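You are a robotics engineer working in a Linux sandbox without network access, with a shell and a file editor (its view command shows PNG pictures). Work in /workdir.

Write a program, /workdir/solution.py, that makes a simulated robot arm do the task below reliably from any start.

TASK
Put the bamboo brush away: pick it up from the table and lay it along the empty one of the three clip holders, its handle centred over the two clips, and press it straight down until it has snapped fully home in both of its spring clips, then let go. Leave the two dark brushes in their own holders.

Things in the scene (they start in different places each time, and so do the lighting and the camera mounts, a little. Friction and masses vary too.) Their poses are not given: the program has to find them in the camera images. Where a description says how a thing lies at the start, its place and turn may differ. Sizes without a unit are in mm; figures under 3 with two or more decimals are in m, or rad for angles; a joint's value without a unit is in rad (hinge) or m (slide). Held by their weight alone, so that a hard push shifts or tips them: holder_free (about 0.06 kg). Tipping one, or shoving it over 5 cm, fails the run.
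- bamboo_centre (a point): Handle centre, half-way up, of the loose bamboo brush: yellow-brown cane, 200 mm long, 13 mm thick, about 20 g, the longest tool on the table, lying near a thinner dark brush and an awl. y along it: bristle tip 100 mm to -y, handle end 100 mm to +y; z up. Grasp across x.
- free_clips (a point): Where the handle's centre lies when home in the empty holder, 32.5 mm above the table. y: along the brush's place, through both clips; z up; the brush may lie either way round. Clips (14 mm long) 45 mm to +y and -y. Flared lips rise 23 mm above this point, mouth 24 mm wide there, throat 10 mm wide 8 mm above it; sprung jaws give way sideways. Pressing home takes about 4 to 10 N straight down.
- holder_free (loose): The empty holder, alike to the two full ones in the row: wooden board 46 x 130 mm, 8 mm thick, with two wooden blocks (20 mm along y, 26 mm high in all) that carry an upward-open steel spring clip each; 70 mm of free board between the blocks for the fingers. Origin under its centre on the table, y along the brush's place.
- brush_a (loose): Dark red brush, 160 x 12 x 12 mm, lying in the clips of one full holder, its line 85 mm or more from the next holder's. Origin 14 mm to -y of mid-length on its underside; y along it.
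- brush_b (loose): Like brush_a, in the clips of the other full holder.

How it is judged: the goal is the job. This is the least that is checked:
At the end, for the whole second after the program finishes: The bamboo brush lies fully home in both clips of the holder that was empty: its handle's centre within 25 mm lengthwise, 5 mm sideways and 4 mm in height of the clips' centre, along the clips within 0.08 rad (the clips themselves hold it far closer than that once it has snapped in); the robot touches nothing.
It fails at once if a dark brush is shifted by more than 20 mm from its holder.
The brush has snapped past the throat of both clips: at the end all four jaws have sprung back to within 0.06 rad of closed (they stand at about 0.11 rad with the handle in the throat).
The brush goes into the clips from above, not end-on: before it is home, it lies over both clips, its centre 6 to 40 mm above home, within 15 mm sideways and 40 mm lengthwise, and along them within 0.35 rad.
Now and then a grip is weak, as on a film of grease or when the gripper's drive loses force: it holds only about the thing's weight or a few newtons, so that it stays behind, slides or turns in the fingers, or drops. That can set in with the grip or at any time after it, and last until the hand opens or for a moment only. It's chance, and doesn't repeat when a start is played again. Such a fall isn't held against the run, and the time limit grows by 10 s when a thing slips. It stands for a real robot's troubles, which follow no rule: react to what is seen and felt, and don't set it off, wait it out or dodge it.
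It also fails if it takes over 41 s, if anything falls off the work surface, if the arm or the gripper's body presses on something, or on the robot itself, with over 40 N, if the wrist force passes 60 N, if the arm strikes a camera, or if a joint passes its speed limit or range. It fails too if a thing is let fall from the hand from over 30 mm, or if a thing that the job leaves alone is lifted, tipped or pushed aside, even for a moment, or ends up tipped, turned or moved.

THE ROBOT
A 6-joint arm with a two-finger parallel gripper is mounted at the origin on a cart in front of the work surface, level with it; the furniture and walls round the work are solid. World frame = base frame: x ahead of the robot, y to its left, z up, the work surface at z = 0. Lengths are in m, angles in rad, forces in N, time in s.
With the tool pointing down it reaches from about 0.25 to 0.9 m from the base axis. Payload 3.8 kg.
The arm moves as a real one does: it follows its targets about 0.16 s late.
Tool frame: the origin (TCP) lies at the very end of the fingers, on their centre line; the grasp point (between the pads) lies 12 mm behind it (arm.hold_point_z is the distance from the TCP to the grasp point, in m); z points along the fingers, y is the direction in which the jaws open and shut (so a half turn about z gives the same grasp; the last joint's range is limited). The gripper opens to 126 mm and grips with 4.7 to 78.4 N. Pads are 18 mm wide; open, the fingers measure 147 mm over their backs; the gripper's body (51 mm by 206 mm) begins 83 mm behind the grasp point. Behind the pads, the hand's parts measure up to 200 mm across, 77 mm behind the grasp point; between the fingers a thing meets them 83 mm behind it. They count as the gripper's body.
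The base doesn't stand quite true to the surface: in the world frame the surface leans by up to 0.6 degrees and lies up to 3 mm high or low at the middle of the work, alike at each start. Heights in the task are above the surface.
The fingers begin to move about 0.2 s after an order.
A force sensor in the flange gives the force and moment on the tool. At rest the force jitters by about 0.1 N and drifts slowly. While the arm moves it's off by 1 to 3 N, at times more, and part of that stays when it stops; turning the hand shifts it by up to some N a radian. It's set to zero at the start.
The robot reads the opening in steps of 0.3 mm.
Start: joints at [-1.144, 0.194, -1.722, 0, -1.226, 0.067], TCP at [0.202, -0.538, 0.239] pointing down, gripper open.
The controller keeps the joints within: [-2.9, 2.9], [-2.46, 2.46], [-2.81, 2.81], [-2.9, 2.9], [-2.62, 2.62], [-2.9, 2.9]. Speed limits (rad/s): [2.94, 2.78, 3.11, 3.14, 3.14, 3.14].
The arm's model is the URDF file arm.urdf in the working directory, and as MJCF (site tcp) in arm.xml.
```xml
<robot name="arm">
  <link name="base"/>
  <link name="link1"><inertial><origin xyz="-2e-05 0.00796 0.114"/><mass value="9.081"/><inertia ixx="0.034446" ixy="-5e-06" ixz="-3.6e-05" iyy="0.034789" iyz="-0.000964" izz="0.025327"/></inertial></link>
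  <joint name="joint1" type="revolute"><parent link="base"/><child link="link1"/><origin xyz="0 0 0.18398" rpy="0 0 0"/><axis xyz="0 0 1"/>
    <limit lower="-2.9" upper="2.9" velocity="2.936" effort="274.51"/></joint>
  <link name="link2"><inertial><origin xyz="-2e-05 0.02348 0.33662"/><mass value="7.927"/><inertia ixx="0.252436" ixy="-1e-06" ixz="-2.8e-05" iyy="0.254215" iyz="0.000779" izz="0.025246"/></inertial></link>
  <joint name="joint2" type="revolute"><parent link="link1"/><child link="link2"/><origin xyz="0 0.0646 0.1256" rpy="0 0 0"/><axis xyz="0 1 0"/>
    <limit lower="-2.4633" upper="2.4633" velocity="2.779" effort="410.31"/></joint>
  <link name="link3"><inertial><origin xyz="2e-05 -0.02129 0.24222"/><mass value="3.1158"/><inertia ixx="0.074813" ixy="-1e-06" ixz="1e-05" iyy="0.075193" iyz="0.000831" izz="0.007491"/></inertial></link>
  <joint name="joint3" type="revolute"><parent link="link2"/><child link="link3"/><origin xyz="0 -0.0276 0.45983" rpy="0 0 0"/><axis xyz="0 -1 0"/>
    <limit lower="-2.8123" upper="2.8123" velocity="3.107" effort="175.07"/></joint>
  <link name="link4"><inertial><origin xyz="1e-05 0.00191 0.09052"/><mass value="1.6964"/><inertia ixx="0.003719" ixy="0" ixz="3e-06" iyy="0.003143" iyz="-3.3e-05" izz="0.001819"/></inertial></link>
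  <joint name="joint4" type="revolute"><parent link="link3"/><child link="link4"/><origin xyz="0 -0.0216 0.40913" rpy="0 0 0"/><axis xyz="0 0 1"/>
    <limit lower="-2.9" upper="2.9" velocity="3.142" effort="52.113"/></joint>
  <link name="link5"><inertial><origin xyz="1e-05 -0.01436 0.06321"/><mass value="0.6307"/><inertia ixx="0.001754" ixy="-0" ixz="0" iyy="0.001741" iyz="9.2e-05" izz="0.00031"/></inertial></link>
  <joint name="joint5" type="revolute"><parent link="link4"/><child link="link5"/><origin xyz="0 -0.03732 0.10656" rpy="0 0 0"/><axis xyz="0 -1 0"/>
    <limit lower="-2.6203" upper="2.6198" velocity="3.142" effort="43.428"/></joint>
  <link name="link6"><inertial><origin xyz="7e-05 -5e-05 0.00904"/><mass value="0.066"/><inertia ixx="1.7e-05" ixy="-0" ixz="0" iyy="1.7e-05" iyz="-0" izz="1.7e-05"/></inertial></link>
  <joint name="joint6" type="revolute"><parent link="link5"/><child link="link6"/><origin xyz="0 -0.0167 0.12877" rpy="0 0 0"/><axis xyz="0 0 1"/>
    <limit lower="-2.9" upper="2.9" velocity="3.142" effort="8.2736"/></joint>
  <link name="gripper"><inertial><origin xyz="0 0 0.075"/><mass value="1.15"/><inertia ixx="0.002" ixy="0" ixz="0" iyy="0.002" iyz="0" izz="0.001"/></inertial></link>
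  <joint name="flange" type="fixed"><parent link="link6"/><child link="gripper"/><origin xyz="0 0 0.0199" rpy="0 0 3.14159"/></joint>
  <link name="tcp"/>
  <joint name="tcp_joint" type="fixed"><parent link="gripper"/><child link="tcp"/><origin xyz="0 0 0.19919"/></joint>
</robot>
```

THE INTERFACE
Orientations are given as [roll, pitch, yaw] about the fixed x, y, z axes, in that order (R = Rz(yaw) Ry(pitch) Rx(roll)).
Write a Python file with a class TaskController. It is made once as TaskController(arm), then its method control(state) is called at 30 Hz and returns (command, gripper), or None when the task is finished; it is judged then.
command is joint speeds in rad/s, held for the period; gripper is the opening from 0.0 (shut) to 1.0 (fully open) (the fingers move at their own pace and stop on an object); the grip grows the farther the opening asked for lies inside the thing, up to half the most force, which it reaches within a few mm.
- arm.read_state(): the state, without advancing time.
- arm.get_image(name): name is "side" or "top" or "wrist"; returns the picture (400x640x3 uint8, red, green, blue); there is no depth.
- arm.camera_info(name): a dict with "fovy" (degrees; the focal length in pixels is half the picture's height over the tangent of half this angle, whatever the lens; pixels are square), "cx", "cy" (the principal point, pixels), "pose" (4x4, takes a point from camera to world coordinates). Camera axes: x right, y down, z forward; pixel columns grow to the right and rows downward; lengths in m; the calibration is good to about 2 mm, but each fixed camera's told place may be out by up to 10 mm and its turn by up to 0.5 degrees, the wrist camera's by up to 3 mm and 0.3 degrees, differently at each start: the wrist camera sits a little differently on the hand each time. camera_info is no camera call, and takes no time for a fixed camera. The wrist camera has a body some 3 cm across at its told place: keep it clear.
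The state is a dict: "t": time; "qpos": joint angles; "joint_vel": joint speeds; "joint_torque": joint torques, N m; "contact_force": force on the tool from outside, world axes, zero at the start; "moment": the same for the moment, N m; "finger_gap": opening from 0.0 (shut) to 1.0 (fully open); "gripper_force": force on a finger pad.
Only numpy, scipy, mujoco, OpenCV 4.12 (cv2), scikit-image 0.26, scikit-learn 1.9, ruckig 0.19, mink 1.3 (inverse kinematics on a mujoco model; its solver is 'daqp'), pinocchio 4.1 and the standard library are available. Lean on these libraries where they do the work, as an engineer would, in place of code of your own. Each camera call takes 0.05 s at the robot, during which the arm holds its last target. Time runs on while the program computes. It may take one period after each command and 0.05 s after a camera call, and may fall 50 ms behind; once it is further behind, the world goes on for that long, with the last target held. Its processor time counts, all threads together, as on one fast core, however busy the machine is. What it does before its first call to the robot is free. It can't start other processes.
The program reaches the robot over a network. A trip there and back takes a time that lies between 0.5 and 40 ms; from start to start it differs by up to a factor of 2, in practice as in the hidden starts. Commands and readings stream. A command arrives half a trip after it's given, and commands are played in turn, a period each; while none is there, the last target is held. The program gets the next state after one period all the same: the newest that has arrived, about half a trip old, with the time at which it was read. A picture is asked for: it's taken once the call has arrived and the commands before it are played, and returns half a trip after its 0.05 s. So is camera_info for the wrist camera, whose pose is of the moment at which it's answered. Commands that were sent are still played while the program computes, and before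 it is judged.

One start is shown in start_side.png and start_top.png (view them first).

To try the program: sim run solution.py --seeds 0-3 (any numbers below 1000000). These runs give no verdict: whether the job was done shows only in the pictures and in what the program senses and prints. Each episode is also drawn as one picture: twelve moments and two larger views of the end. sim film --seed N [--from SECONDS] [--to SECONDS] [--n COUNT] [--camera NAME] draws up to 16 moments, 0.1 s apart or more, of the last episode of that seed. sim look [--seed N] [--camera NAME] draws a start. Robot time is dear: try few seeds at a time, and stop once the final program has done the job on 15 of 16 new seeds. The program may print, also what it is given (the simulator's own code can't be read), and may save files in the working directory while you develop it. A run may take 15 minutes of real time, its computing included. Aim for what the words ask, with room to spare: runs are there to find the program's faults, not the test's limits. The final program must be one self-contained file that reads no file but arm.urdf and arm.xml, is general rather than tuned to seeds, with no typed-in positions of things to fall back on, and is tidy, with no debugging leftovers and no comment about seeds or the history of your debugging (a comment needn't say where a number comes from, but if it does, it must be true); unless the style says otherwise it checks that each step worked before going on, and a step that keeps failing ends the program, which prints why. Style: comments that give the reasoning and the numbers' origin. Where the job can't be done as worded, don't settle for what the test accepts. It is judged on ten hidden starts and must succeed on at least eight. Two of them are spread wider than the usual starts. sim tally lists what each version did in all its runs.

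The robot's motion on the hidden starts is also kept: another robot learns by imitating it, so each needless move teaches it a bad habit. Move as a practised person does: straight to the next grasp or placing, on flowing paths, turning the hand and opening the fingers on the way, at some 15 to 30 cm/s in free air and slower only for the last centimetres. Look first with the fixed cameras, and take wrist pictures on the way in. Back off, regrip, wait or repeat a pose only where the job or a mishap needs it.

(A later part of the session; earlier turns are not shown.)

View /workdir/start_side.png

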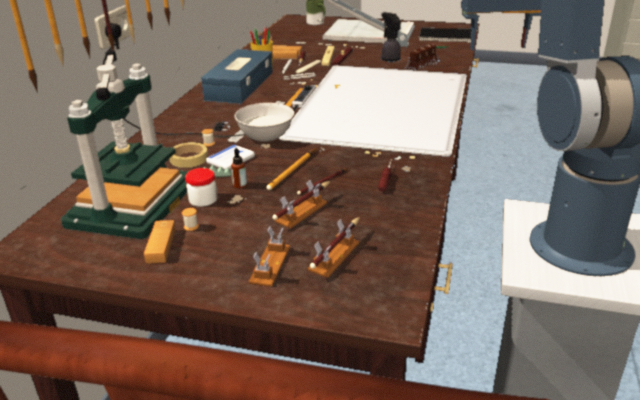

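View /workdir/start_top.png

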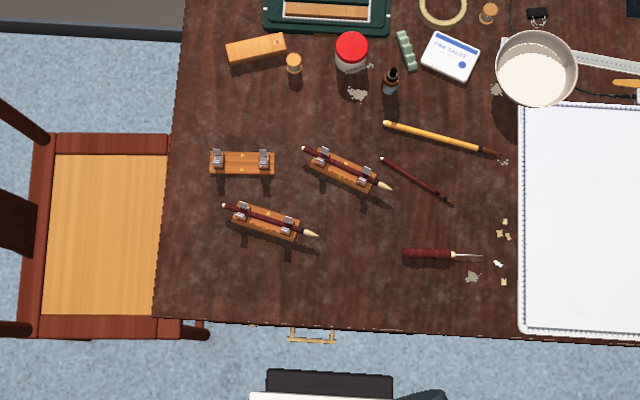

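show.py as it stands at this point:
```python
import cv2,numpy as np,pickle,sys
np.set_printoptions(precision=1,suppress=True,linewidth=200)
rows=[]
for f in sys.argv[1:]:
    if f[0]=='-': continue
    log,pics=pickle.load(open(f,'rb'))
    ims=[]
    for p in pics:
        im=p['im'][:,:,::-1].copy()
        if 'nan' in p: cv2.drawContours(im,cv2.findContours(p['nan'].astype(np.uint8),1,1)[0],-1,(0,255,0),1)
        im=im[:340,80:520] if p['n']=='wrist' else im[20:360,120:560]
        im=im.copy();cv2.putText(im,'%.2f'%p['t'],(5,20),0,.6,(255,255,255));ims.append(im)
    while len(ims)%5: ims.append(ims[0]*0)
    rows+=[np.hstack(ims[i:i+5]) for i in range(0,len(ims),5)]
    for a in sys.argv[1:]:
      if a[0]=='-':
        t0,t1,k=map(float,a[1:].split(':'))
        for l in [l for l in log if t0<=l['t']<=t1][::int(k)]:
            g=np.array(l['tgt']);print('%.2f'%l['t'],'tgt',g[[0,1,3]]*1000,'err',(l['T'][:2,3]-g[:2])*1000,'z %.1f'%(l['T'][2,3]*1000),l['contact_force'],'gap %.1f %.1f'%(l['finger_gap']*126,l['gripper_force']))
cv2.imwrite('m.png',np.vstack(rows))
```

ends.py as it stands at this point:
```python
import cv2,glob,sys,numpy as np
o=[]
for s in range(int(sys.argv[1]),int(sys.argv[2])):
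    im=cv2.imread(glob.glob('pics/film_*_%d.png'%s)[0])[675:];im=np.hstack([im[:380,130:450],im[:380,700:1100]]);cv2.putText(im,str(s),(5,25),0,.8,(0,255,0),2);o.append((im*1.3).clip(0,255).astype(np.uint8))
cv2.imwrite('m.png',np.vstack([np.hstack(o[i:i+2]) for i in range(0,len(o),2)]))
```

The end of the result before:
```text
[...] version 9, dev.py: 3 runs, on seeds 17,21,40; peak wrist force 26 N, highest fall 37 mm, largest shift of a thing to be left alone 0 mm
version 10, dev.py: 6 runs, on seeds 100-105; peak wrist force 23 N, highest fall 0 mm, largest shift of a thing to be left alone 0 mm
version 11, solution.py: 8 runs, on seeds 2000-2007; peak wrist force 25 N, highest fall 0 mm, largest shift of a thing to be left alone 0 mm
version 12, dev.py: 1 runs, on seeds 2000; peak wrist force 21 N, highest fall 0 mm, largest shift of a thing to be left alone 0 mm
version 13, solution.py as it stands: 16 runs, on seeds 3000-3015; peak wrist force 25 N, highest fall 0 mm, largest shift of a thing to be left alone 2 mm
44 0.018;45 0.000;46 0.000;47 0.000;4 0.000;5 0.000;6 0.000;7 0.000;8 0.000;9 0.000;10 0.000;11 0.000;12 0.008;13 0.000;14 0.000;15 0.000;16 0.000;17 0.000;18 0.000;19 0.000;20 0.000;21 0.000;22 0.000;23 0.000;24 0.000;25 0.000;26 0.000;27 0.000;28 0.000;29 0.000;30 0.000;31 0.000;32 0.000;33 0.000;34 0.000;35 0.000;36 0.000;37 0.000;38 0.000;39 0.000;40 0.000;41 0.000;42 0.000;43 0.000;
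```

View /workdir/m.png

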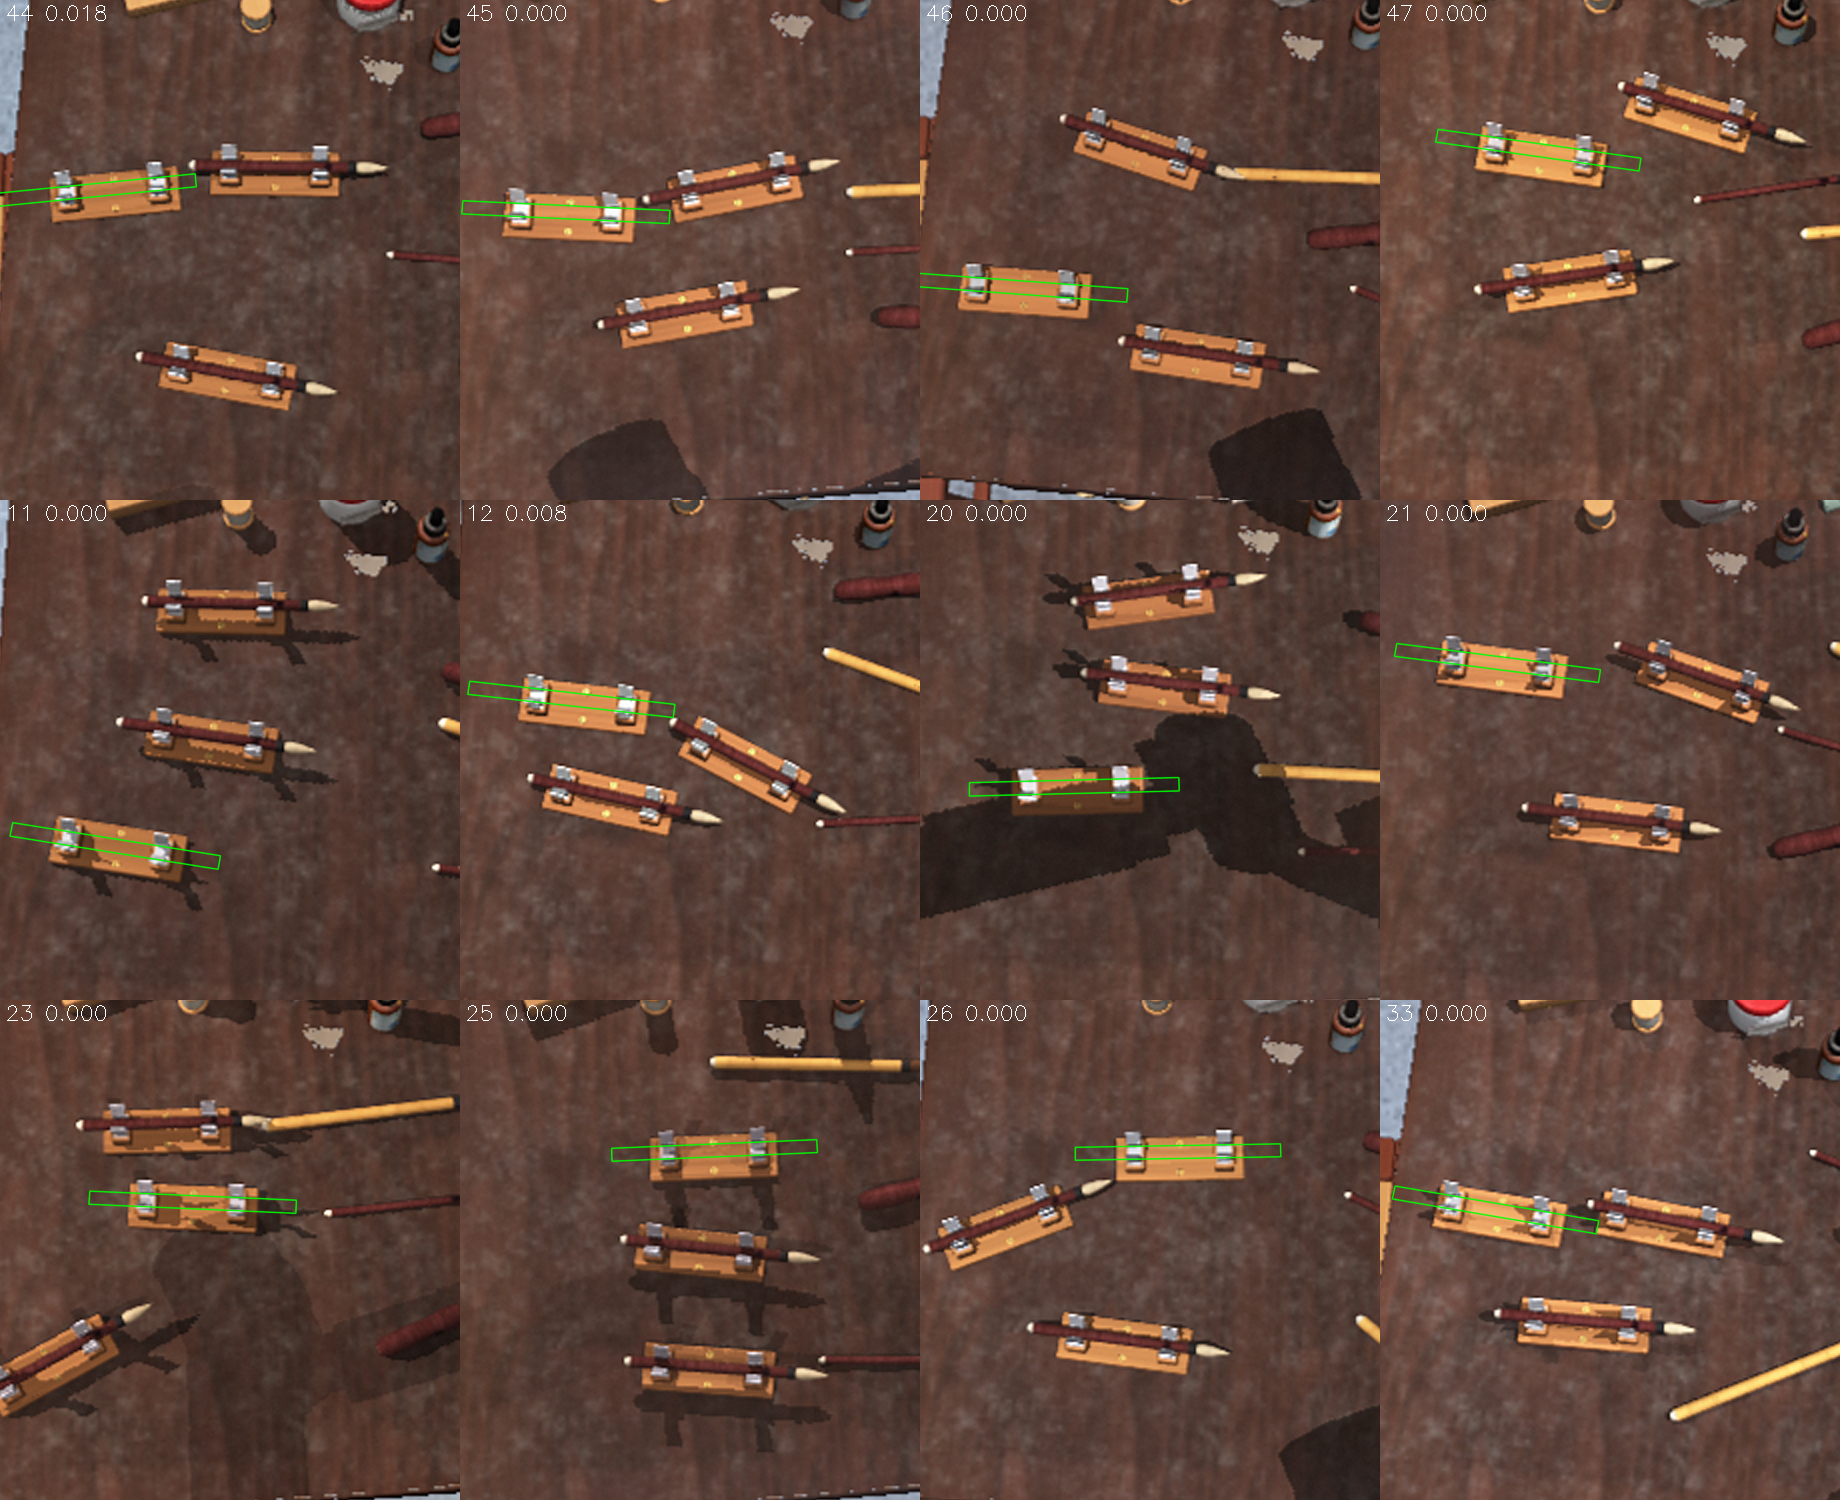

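```bash
cd /workdir; cat v13.py wrap.txt > dev.py; sim run dev.py --seeds 3014 | tee o1.txt; cat solution.py wrap.txt > dev.py; sim run dev.py --seeds 3014,12 | tee out.txt; sim tally | tail -2;  python show.py $(grep -o 'data/r_.*pkl' o1.txt) -5.9:8.6:3;  python show.py $(grep -o 'data/r_.*pkl' out.txt|head -1) -5.9:8.6:3; python show.py $(cat o1.txt out.txt | grep -o 'data/r_.*pkl')
```

View /workdir/m.png

```text
seed 3014: ran (12.51 s)
  peaks (forces smoothed over 0.04 s; joint_speed as a share of its limit): {'wrist_N': 21.25, 'joint_speed': 0.41}
  printed:
    3.0 reach_for (392.9 -183.9 z6.5 yaw -2.193 sl -0.000) off 0.000 bottle None
    6.3 carry (602.6 248.4 z6.0 yaw 1.720 sl 0.000) -> (602.8 252.5 z6.0 yaw 1.736 sl 0.000) held (-0.7 0.0 z4.7 yaw 0.000 sl 0.016)
    7.6 press False dz 3.1
    8.5 let_go (603.9 252.1 z32.5 yaw -1.405 sl -0.000) holder (603.6 251.6 z6.0 yaw 1.723 sl 0.000)
    The brush lies in the clips, but wasn't felt to go home.
    10.6 press True dz -0.3
    11.2 let_go (603.3 252.7 z32.5 yaw -1.410 sl -0.000) holder (603.3 251.7 z6.0 yaw 1.729 sl 0.000)
    The brush is home.
    data/r_220359116.pkl
seed 3014 drawn, picture: /workdir/pics/film_56_3014.png
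1 run
seed 3014: ran (10.52 s)
  peaks (forces smoothed over 0.04 s; joint_speed as a share of its limit): {'wrist_N': 20.48, 'joint_speed': 0.41}
  printed:
    The brush goes 18 mm off centre: a dark brush is in its end's way.
    3.0 reach_for (392.9 -183.9 z6.5 yaw -2.193 sl -0.000) off 0.000 bottle None
    6.3 carry (602.6 248.4 z6.0 yaw 1.720 sl 0.000) -> (603.1 252.4 z6.0 yaw 1.736 sl 0.000) held (-0.7 -0.0 z4.7 yaw 0.000 sl 0.027)
    8.3 press True dz -0.1
    9.2 let_go (600.6 270.0 z32.5 yaw -1.402 sl -0.000) holder (603.6 251.6 z6.0 yaw 1.732 sl 0.000)
    The brush is home.
    data/r_220396853.pkl
seed 12: ran (10.39 s)
  peaks (forces smoothed over 0.04 s; joint_speed as a share of its limit): {'wrist_N': 22.12, 'joint_speed': 0.27}
  printed:
    3.5 reach_for (602.1 -119.6 z6.5 yaw -1.909 sl -0.000) off 0.000 bottle [ 0.756 -0.078]
    6.1 carry (576.4 217.2 z6.0 yaw 1.469 sl 0.000) -> (574.1 216.5 z6.0 yaw 1.485 sl 0.000) held (0.9 0.0 z4.6 yaw 0.000 sl -0.028)
    8.2 press True dz -0.1
    9.1 let_go (574.8 218.0 z32.5 yaw -1.659 sl -0.000) holder (574.8 216.8 z6.0 yaw 1.478 sl 0.000)
    The brush is home.
    data/r_220401773.pkl
seed 12 drawn, picture: /workdir/pics/film_58_12.png
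seed 3014 drawn, picture: /workdir/pics/film_58_3014.png
2 run
version 15, dev.py: 2 runs, on seeds 12,3014; peak wrist force 22 N, highest fall 0 mm, largest shift of a thing to be left alone 0 mm
The program as it stands hasn't run.
5.92 tgt [601.6 246.  100.5] err [ -9.9 -30.2] z 107.5 [-0.8  1.5  0.6] gap 12.7 39.2
6.08 tgt [602.5 248.1  92.7] err [ -0.6 -10.8] z 104.4 [ 0.1  1.9 -0.7] gap 12.7 39.2
6.17 tgt [602.6 248.4  84.7] err [-0.3 -6.3] z 99.8 [0.2 0.8 0.4] gap 12.7 39.2
6.28 tgt [602.8 250.7  76.7] err [-1.4 -6.9] z 92.8 [-0.8  0.6  0.7] gap 12.7 39.2
6.38 tgt [602.9 251.8  67.2] err [ 0.2 -5.3] z 85.2 [-0.9  0.8  0.7] gap 12.7 39.2
6.47 tgt [602.9 251.8  57.3] err [ 1.1 -2. ] z 76.8 [-0.9  1.2  0.6] gap 12.7 39.2
6.58 tgt [602.9 251.8  50.5] err [2.9 0.4] z 68.2 [0.6 0.4 0.2] gap 12.7 39.2
6.67 tgt [602.9 251.8  46.8] err [3.1 1.1] z 59.2 [-0.6  0.5  0.6] gap 12.7 39.2
6.78 tgt [602.9 251.8  42.8] err [1.5 0.5] z 51.8 [ 0.1  1.5 -0.3] gap 12.7 39.2
6.88 tgt [602.9 251.8  38.8] err [1.  0.3] z 47.2 [-0.7 -0.4  0. ] gap 12.7 39.2
6.97 tgt [602.9 251.8  34.8] err [1.4 0.6] z 43.9 [-1.2  0.6  7.5] gap 12.7 39.2
7.08 tgt [602.9 251.8  31.3] err [1.7 0.8] z 40.4 [-0.9  0.3  3.8] gap 12.7 39.2
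7.17 tgt [602.9 251.8  30.4] err [1.5 0.8] z 36.1 [-1.4  2.4  8.2] gap 12.7 39.2
7.28 tgt [602.9 251.8  29.9] err [1.3 0.7] z 33.1 [-1.6  2.   7. ] gap 12.7 39.2
7.38 tgt [602.9 251.8  29.4] err [1.1 0.6] z 31.8 [-1.5  1.3  7. ] gap 12.7 39.2
7.47 tgt [602.9 251.8  28.9] err [1.  0.6] z 31.1 [-2.6  0.9 10.1] gap 12.7 39.2
7.58 tgt [602.9 251.8  28.4] err [1.1 0.6] z 31.0 [-3.3  0.2 13.9] gap 12.7 39.2
7.67 tgt [602.9 251.8  28.9] err [1.1 0.6] z 30.9 [-4.6 -0.3 18.5] gap 12.7 39.2
7.78 tgt [602.9 251.8  31.5] err [1.1 0.6] z 30.9 [-4.8 -0.5 20.1] gap 12.7 39.2
7.88 tgt [602.9 251.8  32. ] err [1.  0.6] z 30.6 [0.1 0.9 1.7] gap 20.1 0.0
7.97 tgt [602.9 251.8  33.8] err [0.9 0.5] z 30.4 [-0.9  0.4  0.6] gap 27.0 0.0
8.07 tgt [602.9 251.8  42.5] err [0.9 0.5] z 30.5 [-0.9  1.   0.8] gap 27.9 0.0
8.18 tgt [602.9 251.8  56.2] err [-0.8 -0.3] z 31.6 [ 0.1  1.2 -0.5] gap 27.9 0.0
8.28 tgt [602.9 251.8  68.9] err [-3.3 -1.7] z 39.9 [ 0.2  0.8 -1.1] gap 27.9 0.0
8.38 tgt [602.9 251.8  74.9] err [-3.1 -1.8] z 54.5 [-1.1 -0.3 -0.6] gap 27.9 0.0
8.47 tgt [603.  251.8  75.5] err [1.4 0.2] z 73.7 [-0.3  1.3  0.4] gap 27.9 0.0
5.92 tgt [597.  259.6 104. ] err [-13.  -38.1] z 107.6 [-1.   1.3  0.5] gap 12.7 39.2
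6.02 tgt [599.6 265.2  98. ] err [ -2.2 -15.8] z 106.4 [-1.3  1.9  0. ] gap 12.7 39.2
6.17 tgt [599.9 265.9  90. ] err [ 0.4 -8.1] z 103.1 [0.2 0.9 0.3] gap 12.7 39.2
6.28 tgt [600. 267.  82.] err [-0.9 -6.4] z 97.6 [-0.3  1.1  0.9] gap 12.7 39.2
6.38 tgt [600.1 269.3  73.7] err [-0.5 -6.6] z 90.4 [-0.9  0.8  0.6] gap 12.7 39.2
6.47 tgt [600.2 269.5  63.9] err [ 0.6 -3.8] z 82.5 [-0.8  1.2  0.7] gap 12.7 39.2
6.58 tgt [600.2 269.5  54.5] err [ 1.7 -0.8] z 74.0 [0.4 0.3 0.1] gap 12.7 39.2
6.67 tgt [600.2 269.5  49.2] err [3.3 1.1] z 65.3 [-0.5  0.5  0.9] gap 12.7 39.2
6.78 tgt [600.2 269.5  45.5] err [2.4 0.9] z 56.3 [ 0.3  1.4 -0.4] gap 12.7 39.2
6.88 tgt [600.2 269.5  41.5] err [1.1 0.4] z 49.9 [-0.6 -0.5 -0.5] gap 12.7 39.2
6.97 tgt [600.2 269.5  37.5] err [1.  0.4] z 46.0 [-0.4  0.9  0.2] gap 12.7 39.2
7.08 tgt [600.2 269.5  33.5] err [1.5 0.7] z 42.8 [-0.8  0.5  7.1] gap 12.7 39.2
7.17 tgt [600.2 269.5  30.8] err [1.6 0.8] z 38.9 [-1.1  0.6  4. ] gap 12.7 39.2
7.28 tgt [600.2 269.5  30.2] err [1.2 0.7] z 34.6 [-0.6  0.9  2.8] gap 12.7 39.2
7.38 tgt [600.2 269.5  29.7] err [0.8 0.5] z 32.0 [0.  0.7 3.1] gap 12.7 39.2
7.47 tgt [600.2 269.5  29.2] err [0.8 0.5] z 31.1 [-0.5  0.4  2.9] gap 12.7 39.2
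7.58 tgt [600.2 269.5  28.7] err [0.8 0.6] z 30.7 [-0.2  0.2  2.8] gap 12.7 39.2
7.67 tgt [600.2 269.5  28.2] err [0.9 0.6] z 30.2 [-0.4  0.6  2.1] gap 12.7 39.2
7.78 tgt [600.2 269.5  27.7] err [0.7 0.5] z 29.5 [-0.4  0.7  1.4] gap 12.7 39.2
7.88 tgt [600.2 269.5  27.2] err [0.4 0.4] z 28.7 [-0.7  0.8  0. ] gap 12.7 39.2
7.97 tgt [600.2 269.5  26.7] err [0.5 0.4] z 28.2 [-0.7  0.7  0.3] gap 12.7 39.2
8.07 tgt [600.2 269.5  26.2] err [0.6 0.5] z 27.9 [-1.   1.3  0.5] gap 12.7 39.2
8.18 tgt [600.2 269.5  25.7] err [0.6 0.5] z 27.8 [-3.   0.7  9.2] gap 12.7 39.2
8.28 tgt [600.2 269.5  25.2] err [0.6 0.5] z 27.7 [-4.   0.2 13.6] gap 12.7 39.2
8.38 tgt [600.2 269.5  25.7] err [0.6 0.5] z 27.7 [-5.4 -0.1 19.6] gap 12.7 39.2
8.47 tgt [600.2 269.5  28.2] err [0.6 0.5] z 27.7 [-6. -0. 21.] gap 12.7 39.2
8.57 tgt [600.2 269.5  28.7] err [0.7 0.5] z 27.5 [-0.5  1.2  1.9] gap 20.1 0.0
```

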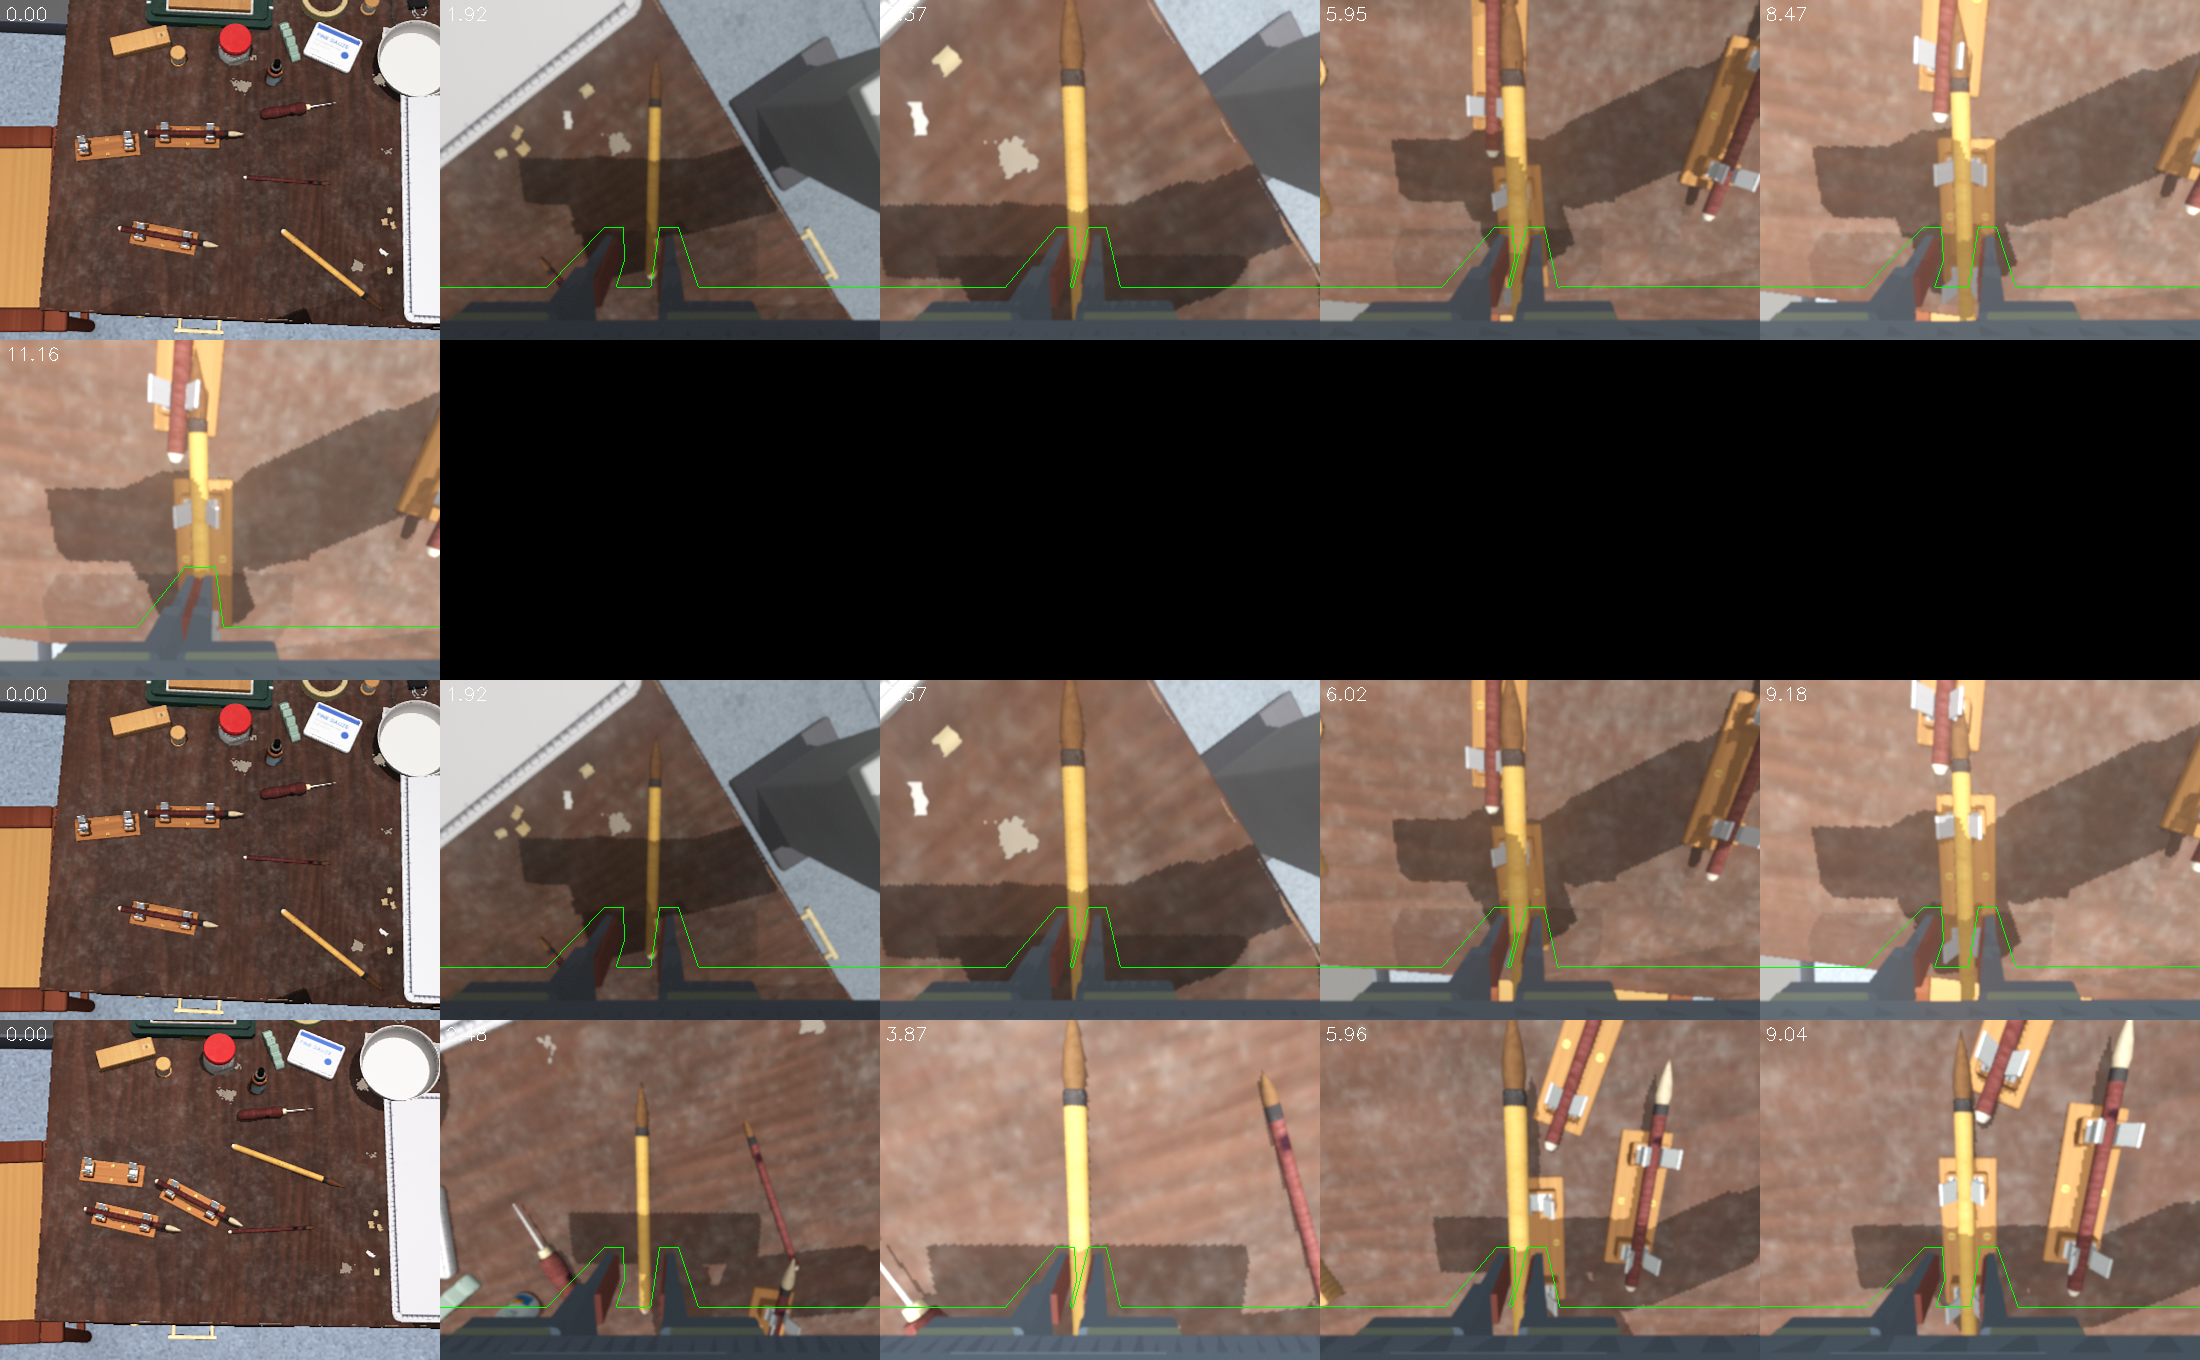

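```bash
cd /workdir; sim run solution.py --seeds 4000-4007 | grep -v drawn; python ends.py 4000 4008; cp m.png a.png;  sim tally | tail -1
```

View /workdir/a.png

```text
seed 4000: ran (9.6 s, 0.07 s of it while the program computed)
  peaks (forces smoothed over 0.04 s; joint_speed as a share of its limit): {'wrist_N': 22.86, 'joint_speed': 0.31}
  printed:
    The brush is home.
seed 4001: ran (10.12 s, 0.1 s of it while the program computed)
  peaks (forces smoothed over 0.04 s; joint_speed as a share of its limit): {'wrist_N': 19.46, 'joint_speed': 0.35}
  printed:
    The brush is home.
seed 4002: ran (10.42 s)
  peaks (forces smoothed over 0.04 s; joint_speed as a share of its limit): {'wrist_N': 21.7, 'joint_speed': 0.3}
  printed:
    The brush is home.
seed 4003: ran (10.32 s, 0.07 s of it while the program computed)
  peaks (forces smoothed over 0.04 s; joint_speed as a share of its limit): {'wrist_N': 20.45, 'joint_speed': 0.21}
  printed:
    The brush is home.
seed 4004: ran (9.39 s)
  peaks (forces smoothed over 0.04 s; joint_speed as a share of its limit): {'wrist_N': 22.39, 'joint_speed': 0.35}
  printed:
    The brush is home.
seed 4005: ran (10.86 s)
  peaks (forces smoothed over 0.04 s; joint_speed as a share of its limit): {'wrist_N': 21.65, 'joint_speed': 0.21}
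  printed:
    The brush is home.
seed 4006: ran (9.9 s, 0.07 s of it while the program computed)
  peaks (forces smoothed over 0.04 s; joint_speed as a share of its limit): {'wrist_N': 20.78, 'joint_speed': 0.28}
  printed:
    The brush is home.
seed 4007: ran (9.26 s, 0.07 s of it while the program computed)
  peaks (forces smoothed over 0.04 s; joint_speed as a share of its limit): {'wrist_N': 23.52, 'joint_speed': 0.38}
  printed:
    The brush is home.
8 run
version 16, solution.py as it stands: 8 runs, on seeds 4000-4007; peak wrist force 24 N, highest fall 0 mm, largest shift of a thing to be left alone 0 mm
```

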